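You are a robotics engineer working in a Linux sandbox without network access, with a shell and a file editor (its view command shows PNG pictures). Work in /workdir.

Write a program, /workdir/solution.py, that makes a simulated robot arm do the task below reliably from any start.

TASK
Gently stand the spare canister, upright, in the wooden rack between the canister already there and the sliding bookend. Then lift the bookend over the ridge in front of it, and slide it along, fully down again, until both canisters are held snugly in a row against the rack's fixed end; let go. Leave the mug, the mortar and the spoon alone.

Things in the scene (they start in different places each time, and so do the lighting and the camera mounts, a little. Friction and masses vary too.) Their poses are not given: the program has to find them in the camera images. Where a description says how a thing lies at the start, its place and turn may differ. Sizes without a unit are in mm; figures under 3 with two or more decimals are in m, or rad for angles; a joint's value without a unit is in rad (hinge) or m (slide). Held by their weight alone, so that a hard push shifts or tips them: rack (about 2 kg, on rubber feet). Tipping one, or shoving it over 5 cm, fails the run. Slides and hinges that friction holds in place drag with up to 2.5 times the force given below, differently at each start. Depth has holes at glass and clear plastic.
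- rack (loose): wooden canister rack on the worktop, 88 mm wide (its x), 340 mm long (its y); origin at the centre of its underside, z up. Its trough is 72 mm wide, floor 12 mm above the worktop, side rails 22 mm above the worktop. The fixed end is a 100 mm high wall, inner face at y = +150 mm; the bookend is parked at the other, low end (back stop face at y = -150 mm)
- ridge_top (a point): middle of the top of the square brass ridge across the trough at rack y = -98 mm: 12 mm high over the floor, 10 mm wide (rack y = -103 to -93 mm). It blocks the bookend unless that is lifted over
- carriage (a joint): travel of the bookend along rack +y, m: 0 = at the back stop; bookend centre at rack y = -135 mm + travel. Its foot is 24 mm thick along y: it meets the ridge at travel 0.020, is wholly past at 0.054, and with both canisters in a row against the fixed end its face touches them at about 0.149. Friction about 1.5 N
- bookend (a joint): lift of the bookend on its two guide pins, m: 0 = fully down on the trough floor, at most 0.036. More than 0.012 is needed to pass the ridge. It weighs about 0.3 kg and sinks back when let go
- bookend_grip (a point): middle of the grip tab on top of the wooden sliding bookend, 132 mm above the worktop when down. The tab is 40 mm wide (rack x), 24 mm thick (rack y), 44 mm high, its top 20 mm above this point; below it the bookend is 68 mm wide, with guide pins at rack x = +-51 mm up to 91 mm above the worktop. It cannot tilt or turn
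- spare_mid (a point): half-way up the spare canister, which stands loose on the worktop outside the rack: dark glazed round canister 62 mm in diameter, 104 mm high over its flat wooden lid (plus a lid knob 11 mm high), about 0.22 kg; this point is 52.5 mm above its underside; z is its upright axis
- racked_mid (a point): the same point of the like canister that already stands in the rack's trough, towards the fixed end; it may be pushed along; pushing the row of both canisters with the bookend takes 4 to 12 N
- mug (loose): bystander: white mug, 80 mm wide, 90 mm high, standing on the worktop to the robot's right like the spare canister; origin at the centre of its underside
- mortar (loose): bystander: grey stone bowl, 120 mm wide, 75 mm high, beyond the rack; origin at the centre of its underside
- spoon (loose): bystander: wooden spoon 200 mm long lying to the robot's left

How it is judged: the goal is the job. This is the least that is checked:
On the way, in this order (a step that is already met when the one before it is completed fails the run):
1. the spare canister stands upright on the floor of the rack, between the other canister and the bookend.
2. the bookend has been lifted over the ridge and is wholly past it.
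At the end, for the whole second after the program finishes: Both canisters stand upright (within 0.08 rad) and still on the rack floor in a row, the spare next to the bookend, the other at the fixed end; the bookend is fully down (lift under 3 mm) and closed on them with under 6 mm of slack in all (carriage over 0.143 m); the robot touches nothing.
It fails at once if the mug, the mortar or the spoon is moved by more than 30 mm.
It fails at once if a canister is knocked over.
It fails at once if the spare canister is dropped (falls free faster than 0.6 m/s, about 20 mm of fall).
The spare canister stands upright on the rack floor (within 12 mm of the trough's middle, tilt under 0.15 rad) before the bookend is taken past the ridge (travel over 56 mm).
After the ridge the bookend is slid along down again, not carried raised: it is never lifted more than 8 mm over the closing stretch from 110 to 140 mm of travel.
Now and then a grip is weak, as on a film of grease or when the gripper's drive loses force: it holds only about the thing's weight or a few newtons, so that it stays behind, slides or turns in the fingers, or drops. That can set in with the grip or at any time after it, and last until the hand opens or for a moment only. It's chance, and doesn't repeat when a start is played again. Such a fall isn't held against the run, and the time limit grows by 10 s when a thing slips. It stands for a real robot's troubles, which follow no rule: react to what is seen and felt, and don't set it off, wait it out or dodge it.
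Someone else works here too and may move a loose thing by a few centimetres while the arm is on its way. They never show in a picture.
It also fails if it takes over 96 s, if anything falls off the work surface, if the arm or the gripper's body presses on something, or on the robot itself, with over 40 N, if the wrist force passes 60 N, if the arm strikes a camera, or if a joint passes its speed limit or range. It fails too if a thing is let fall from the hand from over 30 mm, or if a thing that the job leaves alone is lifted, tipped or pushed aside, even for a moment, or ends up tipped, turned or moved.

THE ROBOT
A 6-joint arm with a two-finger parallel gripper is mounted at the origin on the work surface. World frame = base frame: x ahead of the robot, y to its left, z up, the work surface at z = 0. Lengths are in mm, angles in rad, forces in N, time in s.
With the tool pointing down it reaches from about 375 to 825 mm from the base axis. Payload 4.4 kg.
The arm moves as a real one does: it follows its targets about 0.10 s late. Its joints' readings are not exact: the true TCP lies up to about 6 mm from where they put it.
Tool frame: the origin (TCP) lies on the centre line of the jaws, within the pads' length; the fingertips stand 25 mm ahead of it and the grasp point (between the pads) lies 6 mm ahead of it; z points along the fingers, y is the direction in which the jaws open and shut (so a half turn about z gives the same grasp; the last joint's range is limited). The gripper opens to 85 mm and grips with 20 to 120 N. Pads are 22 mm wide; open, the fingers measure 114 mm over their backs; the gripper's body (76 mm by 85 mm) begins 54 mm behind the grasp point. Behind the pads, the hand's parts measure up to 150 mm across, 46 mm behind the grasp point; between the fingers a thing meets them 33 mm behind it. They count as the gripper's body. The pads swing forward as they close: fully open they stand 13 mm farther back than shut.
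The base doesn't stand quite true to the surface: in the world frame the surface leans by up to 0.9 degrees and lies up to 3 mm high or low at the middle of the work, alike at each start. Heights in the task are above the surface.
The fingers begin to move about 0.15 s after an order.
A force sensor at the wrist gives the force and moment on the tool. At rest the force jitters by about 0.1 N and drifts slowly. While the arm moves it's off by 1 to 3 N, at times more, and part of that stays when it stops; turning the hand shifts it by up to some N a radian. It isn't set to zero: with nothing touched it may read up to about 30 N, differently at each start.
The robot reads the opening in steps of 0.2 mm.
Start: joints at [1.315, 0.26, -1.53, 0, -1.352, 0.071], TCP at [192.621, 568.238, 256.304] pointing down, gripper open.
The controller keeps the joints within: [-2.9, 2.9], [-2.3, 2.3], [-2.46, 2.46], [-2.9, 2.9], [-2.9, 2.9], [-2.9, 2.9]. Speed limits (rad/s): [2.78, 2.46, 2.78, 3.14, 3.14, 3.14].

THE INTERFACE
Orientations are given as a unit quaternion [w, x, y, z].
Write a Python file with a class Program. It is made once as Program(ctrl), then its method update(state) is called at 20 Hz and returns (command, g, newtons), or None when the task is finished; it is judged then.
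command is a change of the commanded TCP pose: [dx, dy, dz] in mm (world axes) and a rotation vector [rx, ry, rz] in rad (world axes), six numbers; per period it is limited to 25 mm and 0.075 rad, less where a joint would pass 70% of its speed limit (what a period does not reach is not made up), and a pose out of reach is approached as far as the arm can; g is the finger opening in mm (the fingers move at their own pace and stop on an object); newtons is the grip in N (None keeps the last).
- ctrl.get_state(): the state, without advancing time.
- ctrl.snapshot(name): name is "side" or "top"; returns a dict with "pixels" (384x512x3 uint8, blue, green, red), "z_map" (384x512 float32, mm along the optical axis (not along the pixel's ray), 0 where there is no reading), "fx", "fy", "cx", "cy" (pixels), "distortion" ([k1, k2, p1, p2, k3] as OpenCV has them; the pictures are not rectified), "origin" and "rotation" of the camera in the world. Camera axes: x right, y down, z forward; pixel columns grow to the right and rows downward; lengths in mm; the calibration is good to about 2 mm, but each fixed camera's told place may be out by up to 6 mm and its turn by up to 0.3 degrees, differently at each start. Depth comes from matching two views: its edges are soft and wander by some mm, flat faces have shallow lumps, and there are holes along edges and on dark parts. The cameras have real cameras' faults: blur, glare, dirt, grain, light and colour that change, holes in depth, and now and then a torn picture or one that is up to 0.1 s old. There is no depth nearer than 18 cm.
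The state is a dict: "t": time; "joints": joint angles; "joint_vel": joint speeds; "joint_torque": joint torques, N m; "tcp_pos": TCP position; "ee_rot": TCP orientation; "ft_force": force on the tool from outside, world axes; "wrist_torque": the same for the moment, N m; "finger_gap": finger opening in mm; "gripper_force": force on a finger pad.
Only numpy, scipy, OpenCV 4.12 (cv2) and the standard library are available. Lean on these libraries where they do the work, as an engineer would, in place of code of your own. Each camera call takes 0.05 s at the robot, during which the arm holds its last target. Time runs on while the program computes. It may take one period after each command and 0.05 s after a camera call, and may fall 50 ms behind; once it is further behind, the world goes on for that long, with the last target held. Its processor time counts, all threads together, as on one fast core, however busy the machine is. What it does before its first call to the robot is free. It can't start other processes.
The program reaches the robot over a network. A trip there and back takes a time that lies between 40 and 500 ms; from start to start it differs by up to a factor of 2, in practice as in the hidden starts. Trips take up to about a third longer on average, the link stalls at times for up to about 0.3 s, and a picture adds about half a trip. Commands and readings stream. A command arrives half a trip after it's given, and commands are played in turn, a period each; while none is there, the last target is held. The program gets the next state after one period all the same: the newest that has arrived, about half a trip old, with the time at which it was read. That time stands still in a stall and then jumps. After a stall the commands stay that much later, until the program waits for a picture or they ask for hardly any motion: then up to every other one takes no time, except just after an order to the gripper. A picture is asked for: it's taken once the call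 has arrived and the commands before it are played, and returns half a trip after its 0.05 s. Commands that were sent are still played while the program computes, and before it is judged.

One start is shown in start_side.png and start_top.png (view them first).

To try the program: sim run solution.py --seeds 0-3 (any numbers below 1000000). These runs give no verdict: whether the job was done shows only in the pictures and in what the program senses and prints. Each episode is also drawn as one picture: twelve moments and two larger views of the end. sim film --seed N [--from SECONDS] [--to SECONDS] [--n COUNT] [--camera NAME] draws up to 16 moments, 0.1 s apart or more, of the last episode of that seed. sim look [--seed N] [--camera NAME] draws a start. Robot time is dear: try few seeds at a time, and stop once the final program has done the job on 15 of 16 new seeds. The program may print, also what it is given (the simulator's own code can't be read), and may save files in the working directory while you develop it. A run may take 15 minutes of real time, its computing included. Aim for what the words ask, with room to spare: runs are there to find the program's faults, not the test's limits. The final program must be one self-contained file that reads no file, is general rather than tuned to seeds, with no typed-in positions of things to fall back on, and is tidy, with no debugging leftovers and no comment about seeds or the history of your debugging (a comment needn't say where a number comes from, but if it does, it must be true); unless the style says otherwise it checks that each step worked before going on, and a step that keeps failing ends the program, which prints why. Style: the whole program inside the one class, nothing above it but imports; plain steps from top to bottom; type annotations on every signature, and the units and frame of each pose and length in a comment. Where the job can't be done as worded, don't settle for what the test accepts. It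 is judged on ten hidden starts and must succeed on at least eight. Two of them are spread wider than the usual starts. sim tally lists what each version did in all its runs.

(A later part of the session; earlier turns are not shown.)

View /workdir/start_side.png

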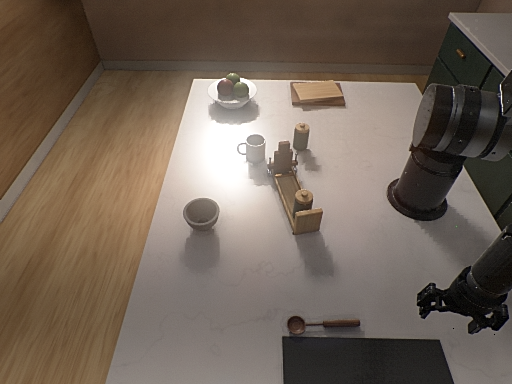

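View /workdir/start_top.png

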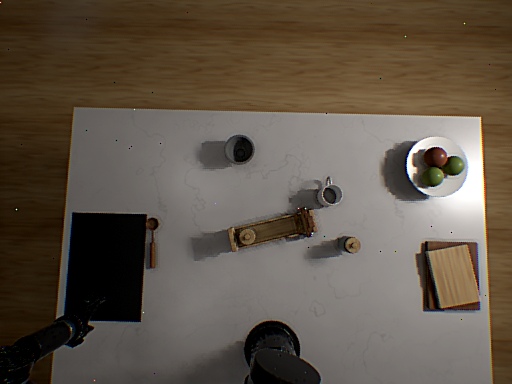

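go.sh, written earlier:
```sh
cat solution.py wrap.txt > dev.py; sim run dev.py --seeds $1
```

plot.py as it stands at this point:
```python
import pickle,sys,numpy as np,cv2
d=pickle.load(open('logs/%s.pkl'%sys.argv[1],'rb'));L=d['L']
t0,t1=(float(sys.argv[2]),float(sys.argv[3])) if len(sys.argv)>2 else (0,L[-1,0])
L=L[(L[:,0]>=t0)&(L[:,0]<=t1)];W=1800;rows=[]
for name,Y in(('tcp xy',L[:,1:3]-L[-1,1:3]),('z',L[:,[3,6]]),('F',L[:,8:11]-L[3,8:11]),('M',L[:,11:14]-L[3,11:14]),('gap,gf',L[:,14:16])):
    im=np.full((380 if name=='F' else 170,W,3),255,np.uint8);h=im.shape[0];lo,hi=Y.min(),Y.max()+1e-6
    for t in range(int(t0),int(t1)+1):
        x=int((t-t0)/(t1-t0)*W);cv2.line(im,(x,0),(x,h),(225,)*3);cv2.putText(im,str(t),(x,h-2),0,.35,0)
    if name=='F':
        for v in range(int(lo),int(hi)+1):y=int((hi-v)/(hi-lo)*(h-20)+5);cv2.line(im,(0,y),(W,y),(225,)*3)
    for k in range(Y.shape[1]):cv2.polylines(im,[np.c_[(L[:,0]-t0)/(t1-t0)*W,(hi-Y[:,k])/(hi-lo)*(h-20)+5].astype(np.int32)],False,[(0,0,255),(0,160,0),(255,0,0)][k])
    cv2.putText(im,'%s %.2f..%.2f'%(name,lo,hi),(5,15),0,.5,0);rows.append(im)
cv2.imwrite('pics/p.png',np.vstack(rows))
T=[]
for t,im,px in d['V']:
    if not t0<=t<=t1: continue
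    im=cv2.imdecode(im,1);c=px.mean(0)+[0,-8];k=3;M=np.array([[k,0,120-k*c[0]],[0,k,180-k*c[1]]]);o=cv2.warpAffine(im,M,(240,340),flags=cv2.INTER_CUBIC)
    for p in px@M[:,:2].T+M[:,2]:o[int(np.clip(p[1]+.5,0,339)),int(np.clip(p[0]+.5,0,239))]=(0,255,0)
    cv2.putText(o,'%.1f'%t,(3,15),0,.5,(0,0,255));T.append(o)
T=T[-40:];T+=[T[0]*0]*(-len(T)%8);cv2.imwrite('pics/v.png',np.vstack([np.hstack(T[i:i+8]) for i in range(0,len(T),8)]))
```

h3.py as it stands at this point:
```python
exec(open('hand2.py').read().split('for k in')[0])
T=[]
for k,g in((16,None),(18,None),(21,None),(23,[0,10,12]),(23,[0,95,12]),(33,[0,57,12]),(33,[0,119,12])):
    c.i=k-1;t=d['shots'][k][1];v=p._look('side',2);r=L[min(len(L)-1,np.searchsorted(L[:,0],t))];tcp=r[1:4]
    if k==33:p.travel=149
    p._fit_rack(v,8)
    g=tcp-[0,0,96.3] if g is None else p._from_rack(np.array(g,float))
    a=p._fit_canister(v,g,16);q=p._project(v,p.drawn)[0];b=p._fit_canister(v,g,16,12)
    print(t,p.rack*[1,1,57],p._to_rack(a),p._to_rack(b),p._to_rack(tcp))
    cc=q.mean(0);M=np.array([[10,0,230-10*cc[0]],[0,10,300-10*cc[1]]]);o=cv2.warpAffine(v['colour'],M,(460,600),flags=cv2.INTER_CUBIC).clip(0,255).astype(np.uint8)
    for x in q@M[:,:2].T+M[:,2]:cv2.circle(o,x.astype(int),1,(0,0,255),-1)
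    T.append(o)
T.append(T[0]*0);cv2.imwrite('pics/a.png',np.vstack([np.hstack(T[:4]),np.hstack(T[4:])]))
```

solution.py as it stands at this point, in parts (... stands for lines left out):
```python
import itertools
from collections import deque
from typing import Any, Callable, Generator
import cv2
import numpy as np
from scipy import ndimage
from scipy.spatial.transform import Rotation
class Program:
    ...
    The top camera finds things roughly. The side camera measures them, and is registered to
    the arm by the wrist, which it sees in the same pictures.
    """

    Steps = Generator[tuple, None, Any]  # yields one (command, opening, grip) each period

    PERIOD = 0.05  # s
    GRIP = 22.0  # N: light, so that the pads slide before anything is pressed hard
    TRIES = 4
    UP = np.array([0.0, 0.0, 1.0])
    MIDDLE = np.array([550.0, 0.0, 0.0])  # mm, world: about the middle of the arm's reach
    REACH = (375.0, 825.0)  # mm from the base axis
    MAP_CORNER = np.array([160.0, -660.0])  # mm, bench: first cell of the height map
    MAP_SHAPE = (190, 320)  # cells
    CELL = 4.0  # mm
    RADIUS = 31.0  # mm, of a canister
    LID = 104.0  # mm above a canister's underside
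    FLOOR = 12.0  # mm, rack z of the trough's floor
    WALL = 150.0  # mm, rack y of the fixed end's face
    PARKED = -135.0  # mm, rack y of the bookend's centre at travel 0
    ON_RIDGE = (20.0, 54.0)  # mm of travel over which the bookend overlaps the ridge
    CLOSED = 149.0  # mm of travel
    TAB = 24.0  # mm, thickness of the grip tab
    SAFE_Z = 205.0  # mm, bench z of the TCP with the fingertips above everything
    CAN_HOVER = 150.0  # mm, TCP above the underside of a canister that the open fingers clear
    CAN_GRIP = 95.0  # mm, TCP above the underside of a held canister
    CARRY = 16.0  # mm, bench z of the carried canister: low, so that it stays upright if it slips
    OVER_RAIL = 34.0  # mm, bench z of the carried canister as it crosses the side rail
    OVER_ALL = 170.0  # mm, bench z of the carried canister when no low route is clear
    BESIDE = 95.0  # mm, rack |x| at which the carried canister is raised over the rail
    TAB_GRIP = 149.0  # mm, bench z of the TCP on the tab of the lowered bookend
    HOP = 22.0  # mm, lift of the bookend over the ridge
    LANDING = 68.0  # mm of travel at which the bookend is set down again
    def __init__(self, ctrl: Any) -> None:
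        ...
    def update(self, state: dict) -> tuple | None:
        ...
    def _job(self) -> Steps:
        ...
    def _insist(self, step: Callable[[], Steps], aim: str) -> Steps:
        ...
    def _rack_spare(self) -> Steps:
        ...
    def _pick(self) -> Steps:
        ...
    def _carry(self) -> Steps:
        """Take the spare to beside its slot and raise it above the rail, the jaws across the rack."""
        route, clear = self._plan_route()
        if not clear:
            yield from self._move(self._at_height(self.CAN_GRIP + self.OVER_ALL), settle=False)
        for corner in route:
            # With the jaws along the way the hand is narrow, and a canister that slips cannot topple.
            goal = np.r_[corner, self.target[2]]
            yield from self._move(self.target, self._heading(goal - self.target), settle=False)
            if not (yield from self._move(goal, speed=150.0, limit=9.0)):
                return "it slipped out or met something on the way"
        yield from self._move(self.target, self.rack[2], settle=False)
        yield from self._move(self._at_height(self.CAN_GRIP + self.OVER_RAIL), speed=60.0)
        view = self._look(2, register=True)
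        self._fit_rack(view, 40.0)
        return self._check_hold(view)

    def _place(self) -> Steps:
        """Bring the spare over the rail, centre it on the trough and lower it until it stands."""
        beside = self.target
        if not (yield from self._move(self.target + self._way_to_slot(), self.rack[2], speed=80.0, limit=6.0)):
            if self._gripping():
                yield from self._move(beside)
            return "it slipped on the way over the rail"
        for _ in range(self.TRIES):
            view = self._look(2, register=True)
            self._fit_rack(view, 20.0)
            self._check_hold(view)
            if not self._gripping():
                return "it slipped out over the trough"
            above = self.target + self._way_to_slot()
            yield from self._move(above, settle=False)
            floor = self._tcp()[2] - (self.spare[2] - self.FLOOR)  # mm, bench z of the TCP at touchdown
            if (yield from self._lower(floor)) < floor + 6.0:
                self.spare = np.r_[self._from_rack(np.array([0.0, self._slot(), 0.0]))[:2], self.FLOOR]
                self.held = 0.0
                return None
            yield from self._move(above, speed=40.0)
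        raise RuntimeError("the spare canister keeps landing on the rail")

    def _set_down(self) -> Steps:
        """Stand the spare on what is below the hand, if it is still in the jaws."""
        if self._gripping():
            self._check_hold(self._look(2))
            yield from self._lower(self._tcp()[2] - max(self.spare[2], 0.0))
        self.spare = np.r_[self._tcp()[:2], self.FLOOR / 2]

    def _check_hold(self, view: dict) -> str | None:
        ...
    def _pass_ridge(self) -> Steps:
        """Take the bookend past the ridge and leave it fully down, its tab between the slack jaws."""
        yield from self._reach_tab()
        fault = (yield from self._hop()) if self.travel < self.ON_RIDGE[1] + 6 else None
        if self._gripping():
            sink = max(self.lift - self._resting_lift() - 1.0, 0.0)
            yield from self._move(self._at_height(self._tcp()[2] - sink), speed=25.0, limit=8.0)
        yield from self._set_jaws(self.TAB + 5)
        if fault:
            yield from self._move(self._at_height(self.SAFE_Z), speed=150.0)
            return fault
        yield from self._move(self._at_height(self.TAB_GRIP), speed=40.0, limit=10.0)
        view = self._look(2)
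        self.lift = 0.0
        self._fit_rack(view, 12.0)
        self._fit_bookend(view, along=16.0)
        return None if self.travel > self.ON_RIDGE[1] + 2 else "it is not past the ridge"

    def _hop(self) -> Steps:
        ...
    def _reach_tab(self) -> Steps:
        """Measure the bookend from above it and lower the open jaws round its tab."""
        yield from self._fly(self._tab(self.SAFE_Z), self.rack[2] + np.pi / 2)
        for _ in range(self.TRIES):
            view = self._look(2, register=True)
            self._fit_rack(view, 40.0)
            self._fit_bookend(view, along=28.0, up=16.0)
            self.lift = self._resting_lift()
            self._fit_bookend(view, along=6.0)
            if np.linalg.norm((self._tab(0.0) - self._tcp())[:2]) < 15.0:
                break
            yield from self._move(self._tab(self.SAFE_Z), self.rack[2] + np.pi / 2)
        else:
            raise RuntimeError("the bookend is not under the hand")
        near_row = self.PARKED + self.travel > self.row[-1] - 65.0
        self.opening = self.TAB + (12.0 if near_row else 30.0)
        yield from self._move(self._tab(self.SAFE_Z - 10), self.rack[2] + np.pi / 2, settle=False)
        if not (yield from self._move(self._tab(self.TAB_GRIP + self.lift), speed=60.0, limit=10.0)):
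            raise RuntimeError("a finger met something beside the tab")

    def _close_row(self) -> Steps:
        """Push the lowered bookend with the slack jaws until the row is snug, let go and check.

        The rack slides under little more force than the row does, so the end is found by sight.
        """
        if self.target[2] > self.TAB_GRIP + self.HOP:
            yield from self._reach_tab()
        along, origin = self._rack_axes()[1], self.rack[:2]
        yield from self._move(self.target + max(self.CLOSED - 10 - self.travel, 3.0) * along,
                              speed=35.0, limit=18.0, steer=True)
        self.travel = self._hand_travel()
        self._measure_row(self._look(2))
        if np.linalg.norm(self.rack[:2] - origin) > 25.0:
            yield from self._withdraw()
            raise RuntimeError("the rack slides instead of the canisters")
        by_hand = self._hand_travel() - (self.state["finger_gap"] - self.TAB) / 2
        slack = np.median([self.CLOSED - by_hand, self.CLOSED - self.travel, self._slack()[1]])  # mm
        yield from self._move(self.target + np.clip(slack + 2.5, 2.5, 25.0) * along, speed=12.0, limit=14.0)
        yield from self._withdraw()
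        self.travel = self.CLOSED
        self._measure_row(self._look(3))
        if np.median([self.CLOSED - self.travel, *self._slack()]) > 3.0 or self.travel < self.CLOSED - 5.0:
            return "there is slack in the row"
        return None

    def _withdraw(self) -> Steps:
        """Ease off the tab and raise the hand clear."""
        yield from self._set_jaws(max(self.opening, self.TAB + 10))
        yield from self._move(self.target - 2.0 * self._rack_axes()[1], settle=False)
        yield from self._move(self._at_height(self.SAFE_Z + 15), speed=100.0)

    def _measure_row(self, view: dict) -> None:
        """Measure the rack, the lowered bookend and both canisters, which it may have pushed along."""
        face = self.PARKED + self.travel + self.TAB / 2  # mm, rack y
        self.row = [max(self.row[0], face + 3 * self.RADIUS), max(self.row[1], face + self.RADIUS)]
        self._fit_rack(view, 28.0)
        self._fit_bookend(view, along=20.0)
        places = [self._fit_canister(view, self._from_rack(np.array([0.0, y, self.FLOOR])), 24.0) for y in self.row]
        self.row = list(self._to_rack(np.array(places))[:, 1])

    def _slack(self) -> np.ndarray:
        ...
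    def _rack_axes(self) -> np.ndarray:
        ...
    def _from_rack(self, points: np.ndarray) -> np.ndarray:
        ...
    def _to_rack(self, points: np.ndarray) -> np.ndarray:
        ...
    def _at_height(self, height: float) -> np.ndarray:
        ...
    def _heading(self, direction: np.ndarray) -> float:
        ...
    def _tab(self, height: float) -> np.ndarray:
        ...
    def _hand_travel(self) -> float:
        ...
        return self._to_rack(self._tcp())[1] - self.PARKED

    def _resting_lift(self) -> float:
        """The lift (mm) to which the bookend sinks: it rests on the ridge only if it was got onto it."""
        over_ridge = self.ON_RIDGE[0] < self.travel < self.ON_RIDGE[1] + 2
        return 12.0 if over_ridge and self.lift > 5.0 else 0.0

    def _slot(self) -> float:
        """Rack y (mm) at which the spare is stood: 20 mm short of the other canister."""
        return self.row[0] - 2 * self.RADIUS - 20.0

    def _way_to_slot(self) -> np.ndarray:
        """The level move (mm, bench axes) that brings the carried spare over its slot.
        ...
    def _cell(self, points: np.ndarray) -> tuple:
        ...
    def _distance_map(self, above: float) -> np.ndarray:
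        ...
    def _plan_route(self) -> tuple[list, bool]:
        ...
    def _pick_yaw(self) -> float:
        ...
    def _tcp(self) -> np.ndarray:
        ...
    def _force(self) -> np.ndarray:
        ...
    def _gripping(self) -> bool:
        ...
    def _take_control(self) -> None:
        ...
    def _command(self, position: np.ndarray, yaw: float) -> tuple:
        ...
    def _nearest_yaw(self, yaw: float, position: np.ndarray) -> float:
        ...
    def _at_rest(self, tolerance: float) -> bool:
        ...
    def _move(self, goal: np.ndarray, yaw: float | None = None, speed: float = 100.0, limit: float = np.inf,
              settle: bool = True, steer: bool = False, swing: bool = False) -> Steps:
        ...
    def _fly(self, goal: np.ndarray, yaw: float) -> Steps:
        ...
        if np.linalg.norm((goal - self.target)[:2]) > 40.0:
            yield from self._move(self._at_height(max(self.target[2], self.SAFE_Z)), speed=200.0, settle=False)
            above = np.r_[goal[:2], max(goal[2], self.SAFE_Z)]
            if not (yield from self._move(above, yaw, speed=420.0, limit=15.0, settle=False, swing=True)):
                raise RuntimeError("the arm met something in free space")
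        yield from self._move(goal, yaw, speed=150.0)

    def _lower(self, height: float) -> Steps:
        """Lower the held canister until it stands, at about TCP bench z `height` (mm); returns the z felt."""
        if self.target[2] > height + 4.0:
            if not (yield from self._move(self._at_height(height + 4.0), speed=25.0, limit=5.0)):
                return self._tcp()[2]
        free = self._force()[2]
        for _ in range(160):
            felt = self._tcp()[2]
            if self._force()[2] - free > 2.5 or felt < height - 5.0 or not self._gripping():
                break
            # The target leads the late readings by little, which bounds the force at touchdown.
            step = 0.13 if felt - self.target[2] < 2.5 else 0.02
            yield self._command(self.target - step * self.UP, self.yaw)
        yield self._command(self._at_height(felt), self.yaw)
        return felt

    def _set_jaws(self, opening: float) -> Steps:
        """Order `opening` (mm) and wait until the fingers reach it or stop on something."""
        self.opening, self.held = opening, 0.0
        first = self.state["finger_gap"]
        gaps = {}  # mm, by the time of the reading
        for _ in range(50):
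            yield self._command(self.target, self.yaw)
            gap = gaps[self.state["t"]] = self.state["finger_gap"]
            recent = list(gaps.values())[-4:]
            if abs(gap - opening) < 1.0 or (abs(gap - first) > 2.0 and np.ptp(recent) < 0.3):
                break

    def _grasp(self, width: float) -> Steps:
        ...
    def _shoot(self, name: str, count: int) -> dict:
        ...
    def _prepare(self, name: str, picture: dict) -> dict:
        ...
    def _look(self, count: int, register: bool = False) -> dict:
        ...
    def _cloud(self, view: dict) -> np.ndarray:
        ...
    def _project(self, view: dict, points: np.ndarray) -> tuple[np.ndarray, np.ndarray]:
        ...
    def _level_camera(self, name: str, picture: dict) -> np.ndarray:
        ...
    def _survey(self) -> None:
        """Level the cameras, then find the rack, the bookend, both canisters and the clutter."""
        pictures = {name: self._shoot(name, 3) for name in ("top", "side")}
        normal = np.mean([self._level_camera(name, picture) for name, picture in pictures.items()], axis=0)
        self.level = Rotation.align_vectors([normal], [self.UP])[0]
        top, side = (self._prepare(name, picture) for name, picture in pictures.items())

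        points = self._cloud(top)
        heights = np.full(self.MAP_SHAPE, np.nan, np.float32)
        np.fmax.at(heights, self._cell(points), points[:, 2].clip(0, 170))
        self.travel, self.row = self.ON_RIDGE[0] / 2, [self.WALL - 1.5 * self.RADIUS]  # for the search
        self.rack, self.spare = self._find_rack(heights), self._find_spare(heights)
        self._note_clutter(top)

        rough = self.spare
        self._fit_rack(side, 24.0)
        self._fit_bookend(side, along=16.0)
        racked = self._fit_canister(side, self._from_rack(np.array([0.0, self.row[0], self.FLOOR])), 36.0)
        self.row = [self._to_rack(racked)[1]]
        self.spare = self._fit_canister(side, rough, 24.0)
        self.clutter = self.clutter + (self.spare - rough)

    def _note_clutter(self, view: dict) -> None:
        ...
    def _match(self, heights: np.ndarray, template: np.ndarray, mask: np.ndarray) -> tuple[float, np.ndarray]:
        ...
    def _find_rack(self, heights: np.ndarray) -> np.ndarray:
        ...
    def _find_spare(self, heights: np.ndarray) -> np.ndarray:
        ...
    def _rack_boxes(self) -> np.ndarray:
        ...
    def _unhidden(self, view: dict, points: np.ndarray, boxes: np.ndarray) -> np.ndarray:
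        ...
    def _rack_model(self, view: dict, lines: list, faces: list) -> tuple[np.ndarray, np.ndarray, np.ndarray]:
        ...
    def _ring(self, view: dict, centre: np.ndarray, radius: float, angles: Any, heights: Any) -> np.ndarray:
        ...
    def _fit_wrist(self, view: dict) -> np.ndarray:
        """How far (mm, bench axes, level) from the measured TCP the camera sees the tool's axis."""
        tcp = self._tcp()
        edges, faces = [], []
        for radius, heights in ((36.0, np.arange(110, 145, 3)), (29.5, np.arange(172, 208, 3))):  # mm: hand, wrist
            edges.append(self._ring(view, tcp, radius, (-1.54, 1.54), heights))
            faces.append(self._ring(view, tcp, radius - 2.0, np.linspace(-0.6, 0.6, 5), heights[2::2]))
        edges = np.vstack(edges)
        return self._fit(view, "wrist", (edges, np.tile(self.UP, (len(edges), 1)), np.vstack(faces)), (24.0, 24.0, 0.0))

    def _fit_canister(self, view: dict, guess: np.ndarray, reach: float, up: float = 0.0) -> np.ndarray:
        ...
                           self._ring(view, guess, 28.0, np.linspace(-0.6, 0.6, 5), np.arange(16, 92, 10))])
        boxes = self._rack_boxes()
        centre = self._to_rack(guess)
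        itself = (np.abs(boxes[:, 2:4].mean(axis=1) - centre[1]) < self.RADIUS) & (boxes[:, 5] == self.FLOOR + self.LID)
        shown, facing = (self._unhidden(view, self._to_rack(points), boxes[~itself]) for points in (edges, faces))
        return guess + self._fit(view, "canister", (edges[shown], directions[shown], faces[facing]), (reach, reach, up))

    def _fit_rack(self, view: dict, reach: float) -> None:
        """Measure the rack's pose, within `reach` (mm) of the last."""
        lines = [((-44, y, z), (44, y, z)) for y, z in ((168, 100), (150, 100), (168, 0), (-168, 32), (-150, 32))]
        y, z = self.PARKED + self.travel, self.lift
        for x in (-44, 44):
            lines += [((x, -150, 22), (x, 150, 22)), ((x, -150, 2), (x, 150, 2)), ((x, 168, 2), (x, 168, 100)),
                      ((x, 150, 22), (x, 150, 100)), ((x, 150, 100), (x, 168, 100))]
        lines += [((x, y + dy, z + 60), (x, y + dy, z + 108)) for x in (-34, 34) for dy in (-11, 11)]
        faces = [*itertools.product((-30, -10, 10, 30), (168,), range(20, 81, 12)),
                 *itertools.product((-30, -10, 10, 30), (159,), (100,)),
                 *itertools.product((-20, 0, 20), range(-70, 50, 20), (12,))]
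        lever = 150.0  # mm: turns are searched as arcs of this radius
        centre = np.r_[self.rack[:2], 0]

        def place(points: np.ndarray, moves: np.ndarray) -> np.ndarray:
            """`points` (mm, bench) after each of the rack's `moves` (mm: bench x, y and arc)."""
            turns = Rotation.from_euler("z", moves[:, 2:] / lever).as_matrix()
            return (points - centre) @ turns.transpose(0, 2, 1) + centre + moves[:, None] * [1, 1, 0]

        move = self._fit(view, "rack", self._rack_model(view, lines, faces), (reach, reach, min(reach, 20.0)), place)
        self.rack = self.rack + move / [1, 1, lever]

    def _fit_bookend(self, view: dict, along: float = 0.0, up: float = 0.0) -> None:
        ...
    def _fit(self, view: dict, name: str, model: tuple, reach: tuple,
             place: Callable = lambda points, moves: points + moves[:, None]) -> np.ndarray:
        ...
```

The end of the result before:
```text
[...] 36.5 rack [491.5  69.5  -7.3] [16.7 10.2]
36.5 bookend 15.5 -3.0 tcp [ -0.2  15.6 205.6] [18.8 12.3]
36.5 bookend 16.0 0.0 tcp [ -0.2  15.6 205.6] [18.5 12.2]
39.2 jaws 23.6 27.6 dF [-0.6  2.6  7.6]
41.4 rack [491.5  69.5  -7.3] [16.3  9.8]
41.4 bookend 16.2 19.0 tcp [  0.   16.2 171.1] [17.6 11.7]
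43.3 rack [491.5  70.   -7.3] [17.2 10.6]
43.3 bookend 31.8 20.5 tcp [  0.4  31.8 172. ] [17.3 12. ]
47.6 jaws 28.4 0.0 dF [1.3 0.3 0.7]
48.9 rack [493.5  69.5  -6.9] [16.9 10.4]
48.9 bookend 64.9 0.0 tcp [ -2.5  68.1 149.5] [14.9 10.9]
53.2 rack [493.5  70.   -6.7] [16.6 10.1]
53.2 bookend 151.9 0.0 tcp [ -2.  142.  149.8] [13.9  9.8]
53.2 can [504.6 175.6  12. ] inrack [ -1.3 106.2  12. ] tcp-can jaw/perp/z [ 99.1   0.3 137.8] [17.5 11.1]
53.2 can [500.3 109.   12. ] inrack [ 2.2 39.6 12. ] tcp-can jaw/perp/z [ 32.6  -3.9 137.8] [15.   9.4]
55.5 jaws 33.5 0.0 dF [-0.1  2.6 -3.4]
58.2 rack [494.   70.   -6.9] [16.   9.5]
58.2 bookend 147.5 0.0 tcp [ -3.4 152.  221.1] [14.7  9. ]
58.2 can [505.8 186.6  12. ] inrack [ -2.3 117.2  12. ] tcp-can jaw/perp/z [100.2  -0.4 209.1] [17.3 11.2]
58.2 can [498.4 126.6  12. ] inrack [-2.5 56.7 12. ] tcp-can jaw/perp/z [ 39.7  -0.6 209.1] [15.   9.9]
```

```bash
cd /workdir; cat > push.py <<'E'
import pickle,sys,numpy as np,cv2,re
R=[]
for k in sys.argv[1:]:
    d=pickle.load(open('logs/%s.pkl'%k,'rb'));L=d['L'];i=np.where((L[:,16]==29))[0][0];L=L[i:];a=np.array([np.cos(L[0,7]),np.sin(L[0,7])]);a*=np.sign(a[1])
    f=-(L[:,8:10]-L[-1,8:10])@a;s=(L[:,1:3]-L[0,1:3])@a
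    im=np.full((220,900,3),255,np.uint8)
    for x in range(0,105,5):cv2.line(im,(int(x*8.5),0),(int(x*8.5),220),(220,)*3)
    for y in range(0,20,2):cv2.line(im,(0,200-y*10),(900,200-y*10),(220,)*3)
    cv2.polylines(im,[np.c_[s*8.5,200-f*10].astype(np.int32)],False,(200,0,0));cv2.putText(im,k+' force (2 N) over travel (5 mm)',(5,15),0,.5,0);R.append(im)
R+=[R[0]*0]*(len(R)%2);cv2.imwrite('pics/a.png',np.vstack([np.hstack(R[i:i+2]) for i in range(0,len(R),2)]))
E
python3 push.py 49553 50857 48514 49391; python3 plot.py 49553 45 62
```

View /workdir/pics/a.png

View /workdir/pics/v.png

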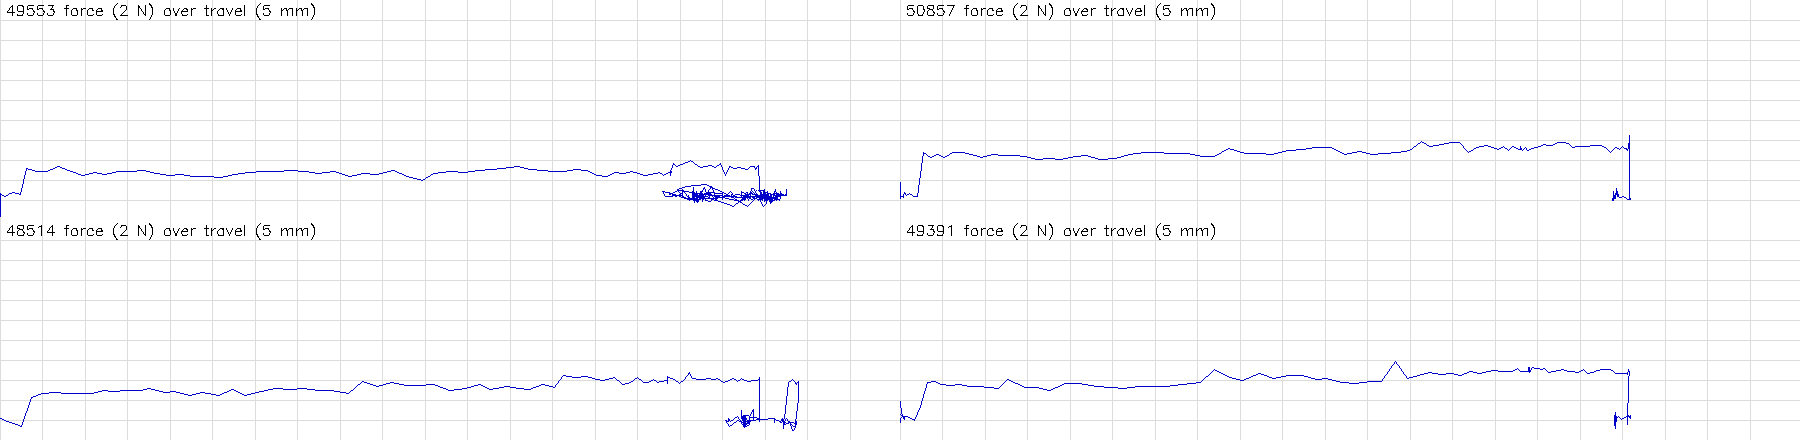

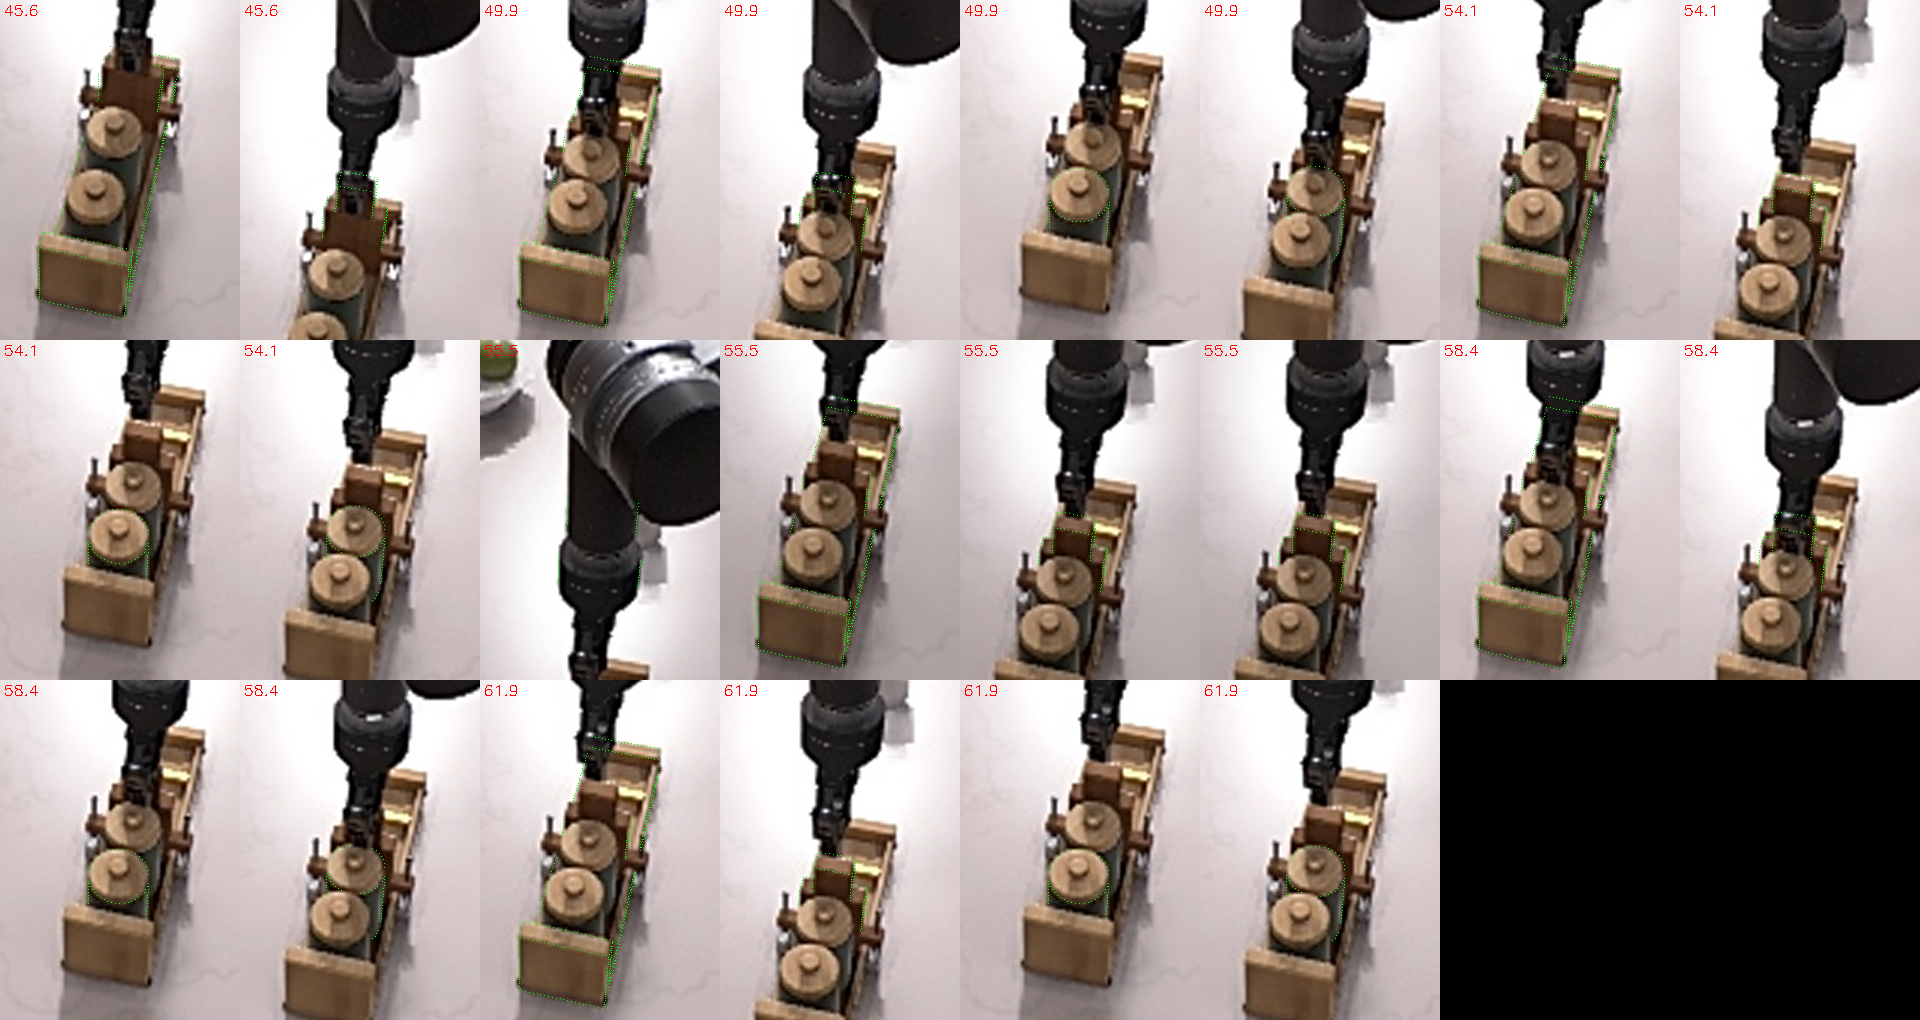

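```bash
cd /workdir; cat > ed.py <<'E'
s=open('solution.py').read()
def rep(a,b):
    global s
    assert s.count(a)==1,(s.count(a),a); s=s.replace(a,b)
def between(a,b,new):
    global s
    i=s.index(a);j=s.index(b,i);s=s[:i]+new+s[j:]
def save(): open('solution.py','w').write(s)
E
python3 - <<'E'
exec(open('ed.py').read())
rep('''            sink = max(self.lift - self._resting_lift() - 1.0, 0.0)
            yield from self._move(self._at_height(self._tcp()[2] - sink), speed=25.0, limit=8.0)
''','''            slip = max(self.HOP - self.lift - 3.0, 0.0)  # mm, less what may be the camera's error
            yield from self._lower(self.TAB_GRIP + self._resting_lift() + slip)
''')
between("        along, origin = self._rack_axes()[1]","    def _withdraw",'''        along, origin = self._rack_axes()[1], self.rack[:2]
        play = (self.opening - self.TAB) / 2  # mm between the pushing finger and a centred tab
        yield from self._move(self.target + (play + max(self.CLOSED - 12 - self.travel, 0.0)) * along,
                              speed=35.0, limit=18.0, steer=True)
        self.travel = self._hand_travel() - play
        self._measure_row(self._look(2))
        if np.linalg.norm(self.rack[:2] - origin) > 25.0:
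            yield from self._withdraw()
            raise RuntimeError("the rack slides instead of the canisters")
        slack = np.median([self.CLOSED - self._hand_travel() + play + 2.0, *self._slack()])  # mm
        yield from self._move(self.target + max(slack - 3.0, 0.0) * along, speed=15.0, limit=12.0)
        yield from self._feel(along, 9.0, 2.0)
        yield from self._withdraw()

        view = self._look(3)
        self.travel = self.CLOSED
        self._measure_row(view)
        self._fit_bookend(view, along=20.0)
        if self._slack().mean() > 2.5 or self.travel < self.CLOSED - 5.0:
            return "there is slack in the row"
        return None

''')
rep('"""Measure the rack, the lowered bookend and both canisters, which it may have pushed along."""','"""Measure the rack and both canisters, which the bookend may have pushed along."""')
rep('''        self._fit_rack(view, 28.0)
        self._fit_bookend(view, along=20.0)
''','''        self._fit_rack(view, 28.0)
''')
rep("The rack slides under little more force than the row does, so the end is found by sight.","The rack slides under little more force than the row does, so the end is approached by\n        sight and only the last few mm are felt for.")
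between("    def _lower(","    def _set_jaws",'''    def _feel(self, direction: np.ndarray, distance: float, limit: float) -> Steps:
        """Creep along `direction` (bench axes) until `limit` (N) more resists, at most `distance` (mm)."""
        start, free = self.target, self._force()
        for _ in range(160):
            gone = (self._tcp() - start) @ direction
            if (free - self._force()) @ direction > limit or gone > distance or (self.held and not self._gripping()):
                break
            # The target leads the late readings by little, which bounds the force on contact.
            lead = (self.target - self._tcp()) @ direction
            yield self._command(self.target + (0.14 if lead < 2.5 else 0.02) * direction, self.yaw)
        yield self._command(self.target - ((self.target - self._tcp()) @ direction) * direction, self.yaw)

    def _lower(self, height: float) -> Steps:
        """Lower what is held until it stands, at about TCP bench z `height` (mm); returns the z felt."""
        near = self._at_height(min(self.target[2], height + 3.5))
        if (yield from self._move(near, speed=25.0, limit=5.0)):
            yield from self._feel(-self.UP, 9.0, 2.5)
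        return self._tcp()[2]

''')
rep("floor = self._tcp()[2] - (self.spare[2] - self.FLOOR)  # mm, bench z of the TCP at touchdown","floor = self.FLOOR + self._hang()  # mm, bench z of the TCP at touchdown")
rep("self._lower(self._tcp()[2] - max(self.spare[2], 0.0))","self._lower(self._hang())")
rep('''    def _slot(self)''','''    def _hang(self) -> float:
        """How far (mm) the carried spare's underside is below the TCP: as gripped, unless clearly seen lower."""
        return max(self.CAN_GRIP + 0.5, self._tcp()[2] - self.spare[2] - 3.0)

    def _slot(self)''')
rep('''stood: 20 mm short of the other canister."""
        return self.row[0] - 2 * self.RADIUS - 20.0''','''stood: a little short of the other, but clear of the landing."""
        touching = self.row[0] - 2 * self.RADIUS
        return float(np.clip(self.PARKED + self.LANDING + 55.0, touching - 20.0, touching - 6.0))''')
rep('''        self._fit_rack(view, 40.0)
        return self._check_hold(view)''','''        self._fit_rack(view, 40.0)
        self._fit_racked(view)
        return self._check_hold(view)''')
rep('''        racked = self._fit_canister(side, self._from_rack(np.array([0.0, self.row[0], self.FLOOR])), 36.0)
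        self.row = [self._to_rack(racked)[1]]
''','''        self._fit_racked(side)
''')
rep('''    def _fit_rack(''','''    def _fit_racked(self, view: dict) -> None:
        """Measure where along the trough the canister that was there first stands."""
        place = self._fit_canister(view, self._from_rack(np.array([0.0, self.row[0], self.FLOOR])), 40.0)
        self.row = [self._to_rack(place)[1]]

    def _fit_rack(''')
rep("radius - 2.0, np","radius - 0.5, np")
rep("GRIP = 22.0","GRIP = 20.0")
save()
E
cat > sum.py <<'E'
import sys,glob,os,re,pickle,numpy as np
for f in sorted(glob.glob('logs/*.txt'),key=os.path.getmtime)[-int(sys.argv[1]):]:
    T=open(f).read().splitlines();L=pickle.load(open(f[:-3]+'pkl','rb'))['L'];F=L[:,8:11]-L[3,8:11];i=np.linalg.norm(F,axis=1).argmax()
    g=lambda k:[l for l in T if ' '+k+' ' in l]
    ir=lambda l:re.search(r'inrack (\[.*?\])',l)[1]
    tc=lambda l:re.search(r'perp/z (\[.*?\])',l)[1]
    c=g('can');print('==',f,'peak at %.1f'%L[i,0],F[i].round(),'rack',g('rack')[0][9:30],'->',g('rack')[-1][10:31])
    print('  held',[tc(l) for l in c if 80<float(tc(l)[1:-1].split()[2])<125])
    print('  lower',[l.split()[2:4] for l in g('lower')],'placed',[ir(l) for l in c if 155<float(tc(l)[1:-1].split()[2])<175],'bookend',[tuple(l.split()[2:4]) for l in g('bookend')])
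    print('  end',ir(c[-2]),ir(c[-1]),'minscore',min(float(re.findall(r'\[ ?([\d.]+) +[\d.]+ ?\]$',l)[0]) for l in T if re.findall(r'\[ ?([\d.]+) +[\d.]+ ?\]$',l)),g('False'))
E
sh go.sh 6-11 | grep -v drawn; python3 sum.py 6; python3 push.py $(ls -tr logs/*.txt | tail -6 | sed 's/logs.//;s/.txt//')
```

View /workdir/pics/a.png

```text
seed 6: ran (59.94 s, 2.81 s of it while the program computed)
  peaks (forces smoothed over 0.04 s; joint_speed as a share of its limit): {'wrist_N': 15.63, 'joint_speed': 0.42}
  printed:
    Done: the bookend is closed on both canisters.
    log 52110
seed 7: stopped at 96.01 s: out of time (96.01 s, 3.82 s of it while the program computed)
  peaks (forces smoothed over 0.04 s; joint_speed as a share of its limit): {'wrist_N': 18.75, 'joint_speed': 0.49}
  printed:
    Failed to lift the bookend over the ridge: it slips in the jaws.
    Failed to lift the bookend over the ridge: it slips in the jaws.
    Failed to lift the bookend over the ridge: it slips in the jaws.
seed 8: ran (60.67 s, 3.12 s of it while the program computed)
  peaks (forces smoothed over 0.04 s; joint_speed as a share of its limit): {'wrist_N': 18.46, 'joint_speed': 0.42}; upsets: ['spare was moved 16 mm at 6.7 s']
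  printed:
    Done: the bookend is closed on both canisters.
    log 51596
seed 9: ran (66.07 s, 3.02 s of it while the program computed)
  peaks (forces smoothed over 0.04 s; joint_speed as a share of its limit): {'wrist_N': 14.14, 'joint_speed': 0.42}; upsets: ['spare was moved 22 mm at 6.3 s']
  printed:
    Done: the bookend is closed on both canisters.
    log 49446
seed 10: ran (61.66 s, 3.27 s of it while the program computed)
  peaks (forces smoothed over 0.04 s; joint_speed as a share of its limit): {'wrist_N': 19.75, 'joint_speed': 0.49}
  printed:
    Done: the bookend is closed on both canisters.
    log 52096
seed 11: ran (65.44 s, 3.17 s of it while the program computed)
  peaks (forces smoothed over 0.04 s; joint_speed as a share of its limit): {'wrist_N': 19.78, 'joint_speed': 0.51}
  printed:
    Done: the bookend is closed on both canisters.
    log 49112
6 run
== logs/49553.txt peak at 29.4 [-1.  0. 17.] rack [552.  170.5 -13.3] [ -> [544.  161.  -13.1] [
  held ['[-0.5 -0.  95.5]', '[ 0.1 -2.5 94.5]', '[ 0.1  1.6 95.5]']
  lower [['107.6', '106.5']] placed ['[-0.7 22.  12.5]'] bookend [('18.5', '0.0'), ('17.5', '-1.5'), ('17.5', '0.0'), ('17.1', '24.0'), ('32.1', '22.5'), ('59.9', '0.0'), ('141.8', '0.0'), ('144.5', '0.0'), ('145.0', '1.5'), ('145.5', '0.0'), ('152.6', '0.0'), ('143.5', '0.0'), ('144.5', '-3.5'), ('144.5', '0.0'), ('156.1', '0.0'), ('145.0', '0.0'), ('143.5', '1.0'), ('143.5', '0.0'), ('155.6', '0.0'), ('144.0', '0.0')]
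  end [  1.4 115.2  12. ] [-1.  52.7 12. ] minscore 14.0 []
== logs/52110.txt peak at 12.3 [ 1.  1. 17.] rack [533.   91.5  -4.4] [ -> [533.5  86.5  -5.2] [
  held ['[ 2.1 -0.8 94. ]', '[ 93.4 -82.7 117.3]', '[ 0.7 -2.  93. ]', '[ 0.7 -2.5 94. ]']
  lower [['107.5', '108.5'], ['149.0', '149.7']] placed ['[-0.7 19.3 14. ]'] bookend [('7.5', '0.0'), ('6.0', '-2.5'), ('6.5', '0.0'), ('6.3', '22.0'), ('32.4', '22.5'), ('66.5', '0.0'), ('147.5', '0.0')]
  end [  3.6 117.8  12. ] [-3.8 55.1 12. ] minscore 12.3 []
== logs/51596.txt peak at 31.1 [-4.  2. 17.] rack [427.   90.5  10. ] [ -> [429. 101.   9.] [14.
  held ['[ 2.2 -0.5 97. ]', '[ 92.8 -79.2 117.6]', '[ 1.8 -4.4 91. ]', '[ 0.3 -1.1 94. ]']
  lower [['107.5', '106.4'], ['149.0', '149.2']] placed ['[ 0.5  9.7 13. ]'] bookend [('2.5', '0.0'), ('2.0', '-1.0'), ('2.0', '0.0'), ('2.2', '23.0'), ('26.6', '24.0'), ('63.5', '0.0'), ('147.5', '0.0')]
  end [  3.3 117.5  12. ] [ 2.9 56.  12. ] minscore 12.9 []
== logs/49446.txt peak at 12.5 [ 1.  2. 14.] rack [500.5 -17.5   9.2] [ -> [496.5 -33.5   8.9] [
  held ['[ 0.9 -0.5 98.5]', '[ 93.8 -83.  117.5]', '[-0.2 -7.6 95.5]', '[-0.1 -8.6 95.5]']
  lower [['107.5', '108.7'], ['149.0', '154.7']] placed ['[-0.2 33.8  9.5]'] bookend [('17.5', '0.0'), ('16.5', '-3.5'), ('17.0', '0.0'), ('17.1', '18.5'), ('30.0', '20.0'), ('67.0', '0.0'), ('149.0', '0.0')]
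  end [  0.4 118.4  12. ] [ 3.6 60.5 12. ] minscore 11.8 []
== logs/52096.txt peak at 13.0 [-3.  9. 29.] rack [515.5  49.5 -11.7] [ -> [515.5  40.  -12.1] [
  held ['[ 4.2  1.  94. ]', '[ 96.9  80.6 118. ]', '[-2.6 -2.1 92.5]', '[-0.1  3.  92. ]']
  lower [['107.5', '106.8'], ['149.0', '149.0']] placed ['[-5.2 -1.6 13. ]'] bookend [('6.0', '0.0'), ('4.5', '-3.0'), ('5.0', '0.0'), ('5.0', '21.0'), ('31.2', '21.5'), ('67.8', '0.0'), ('148.0', '0.0')]
  end [  2.8 118.1  12. ] [-6.9 53.5 12. ] minscore 11.6 []
== logs/49112.txt peak at 12.8 [-3.  7. 26.] rack [498.5   5.5 -15.6] [ -> [492.5   7.  -15.8] [
  held ['[ 0.5 -0.1 95. ]', '[ 98.8  81.3 118. ]', '[-1.7 -1.5 92.5]', '[-1.  -1.9 93.5]']
  lower [['107.5', '107.0'], ['150.0', '149.2']] placed ['[-3.  31.8 14. ]'] bookend [('11.0', '0.0'), ('10.0', '-5.5'), ('11.0', '0.0'), ('11.7', '19.0'), ('32.4', '18.0'), ('70.2', '0.0'), ('147.5', '0.0')]
  end [ -2.8 117.7  12. ] [-3.8 55.9 12. ] minscore 10.0 []
```

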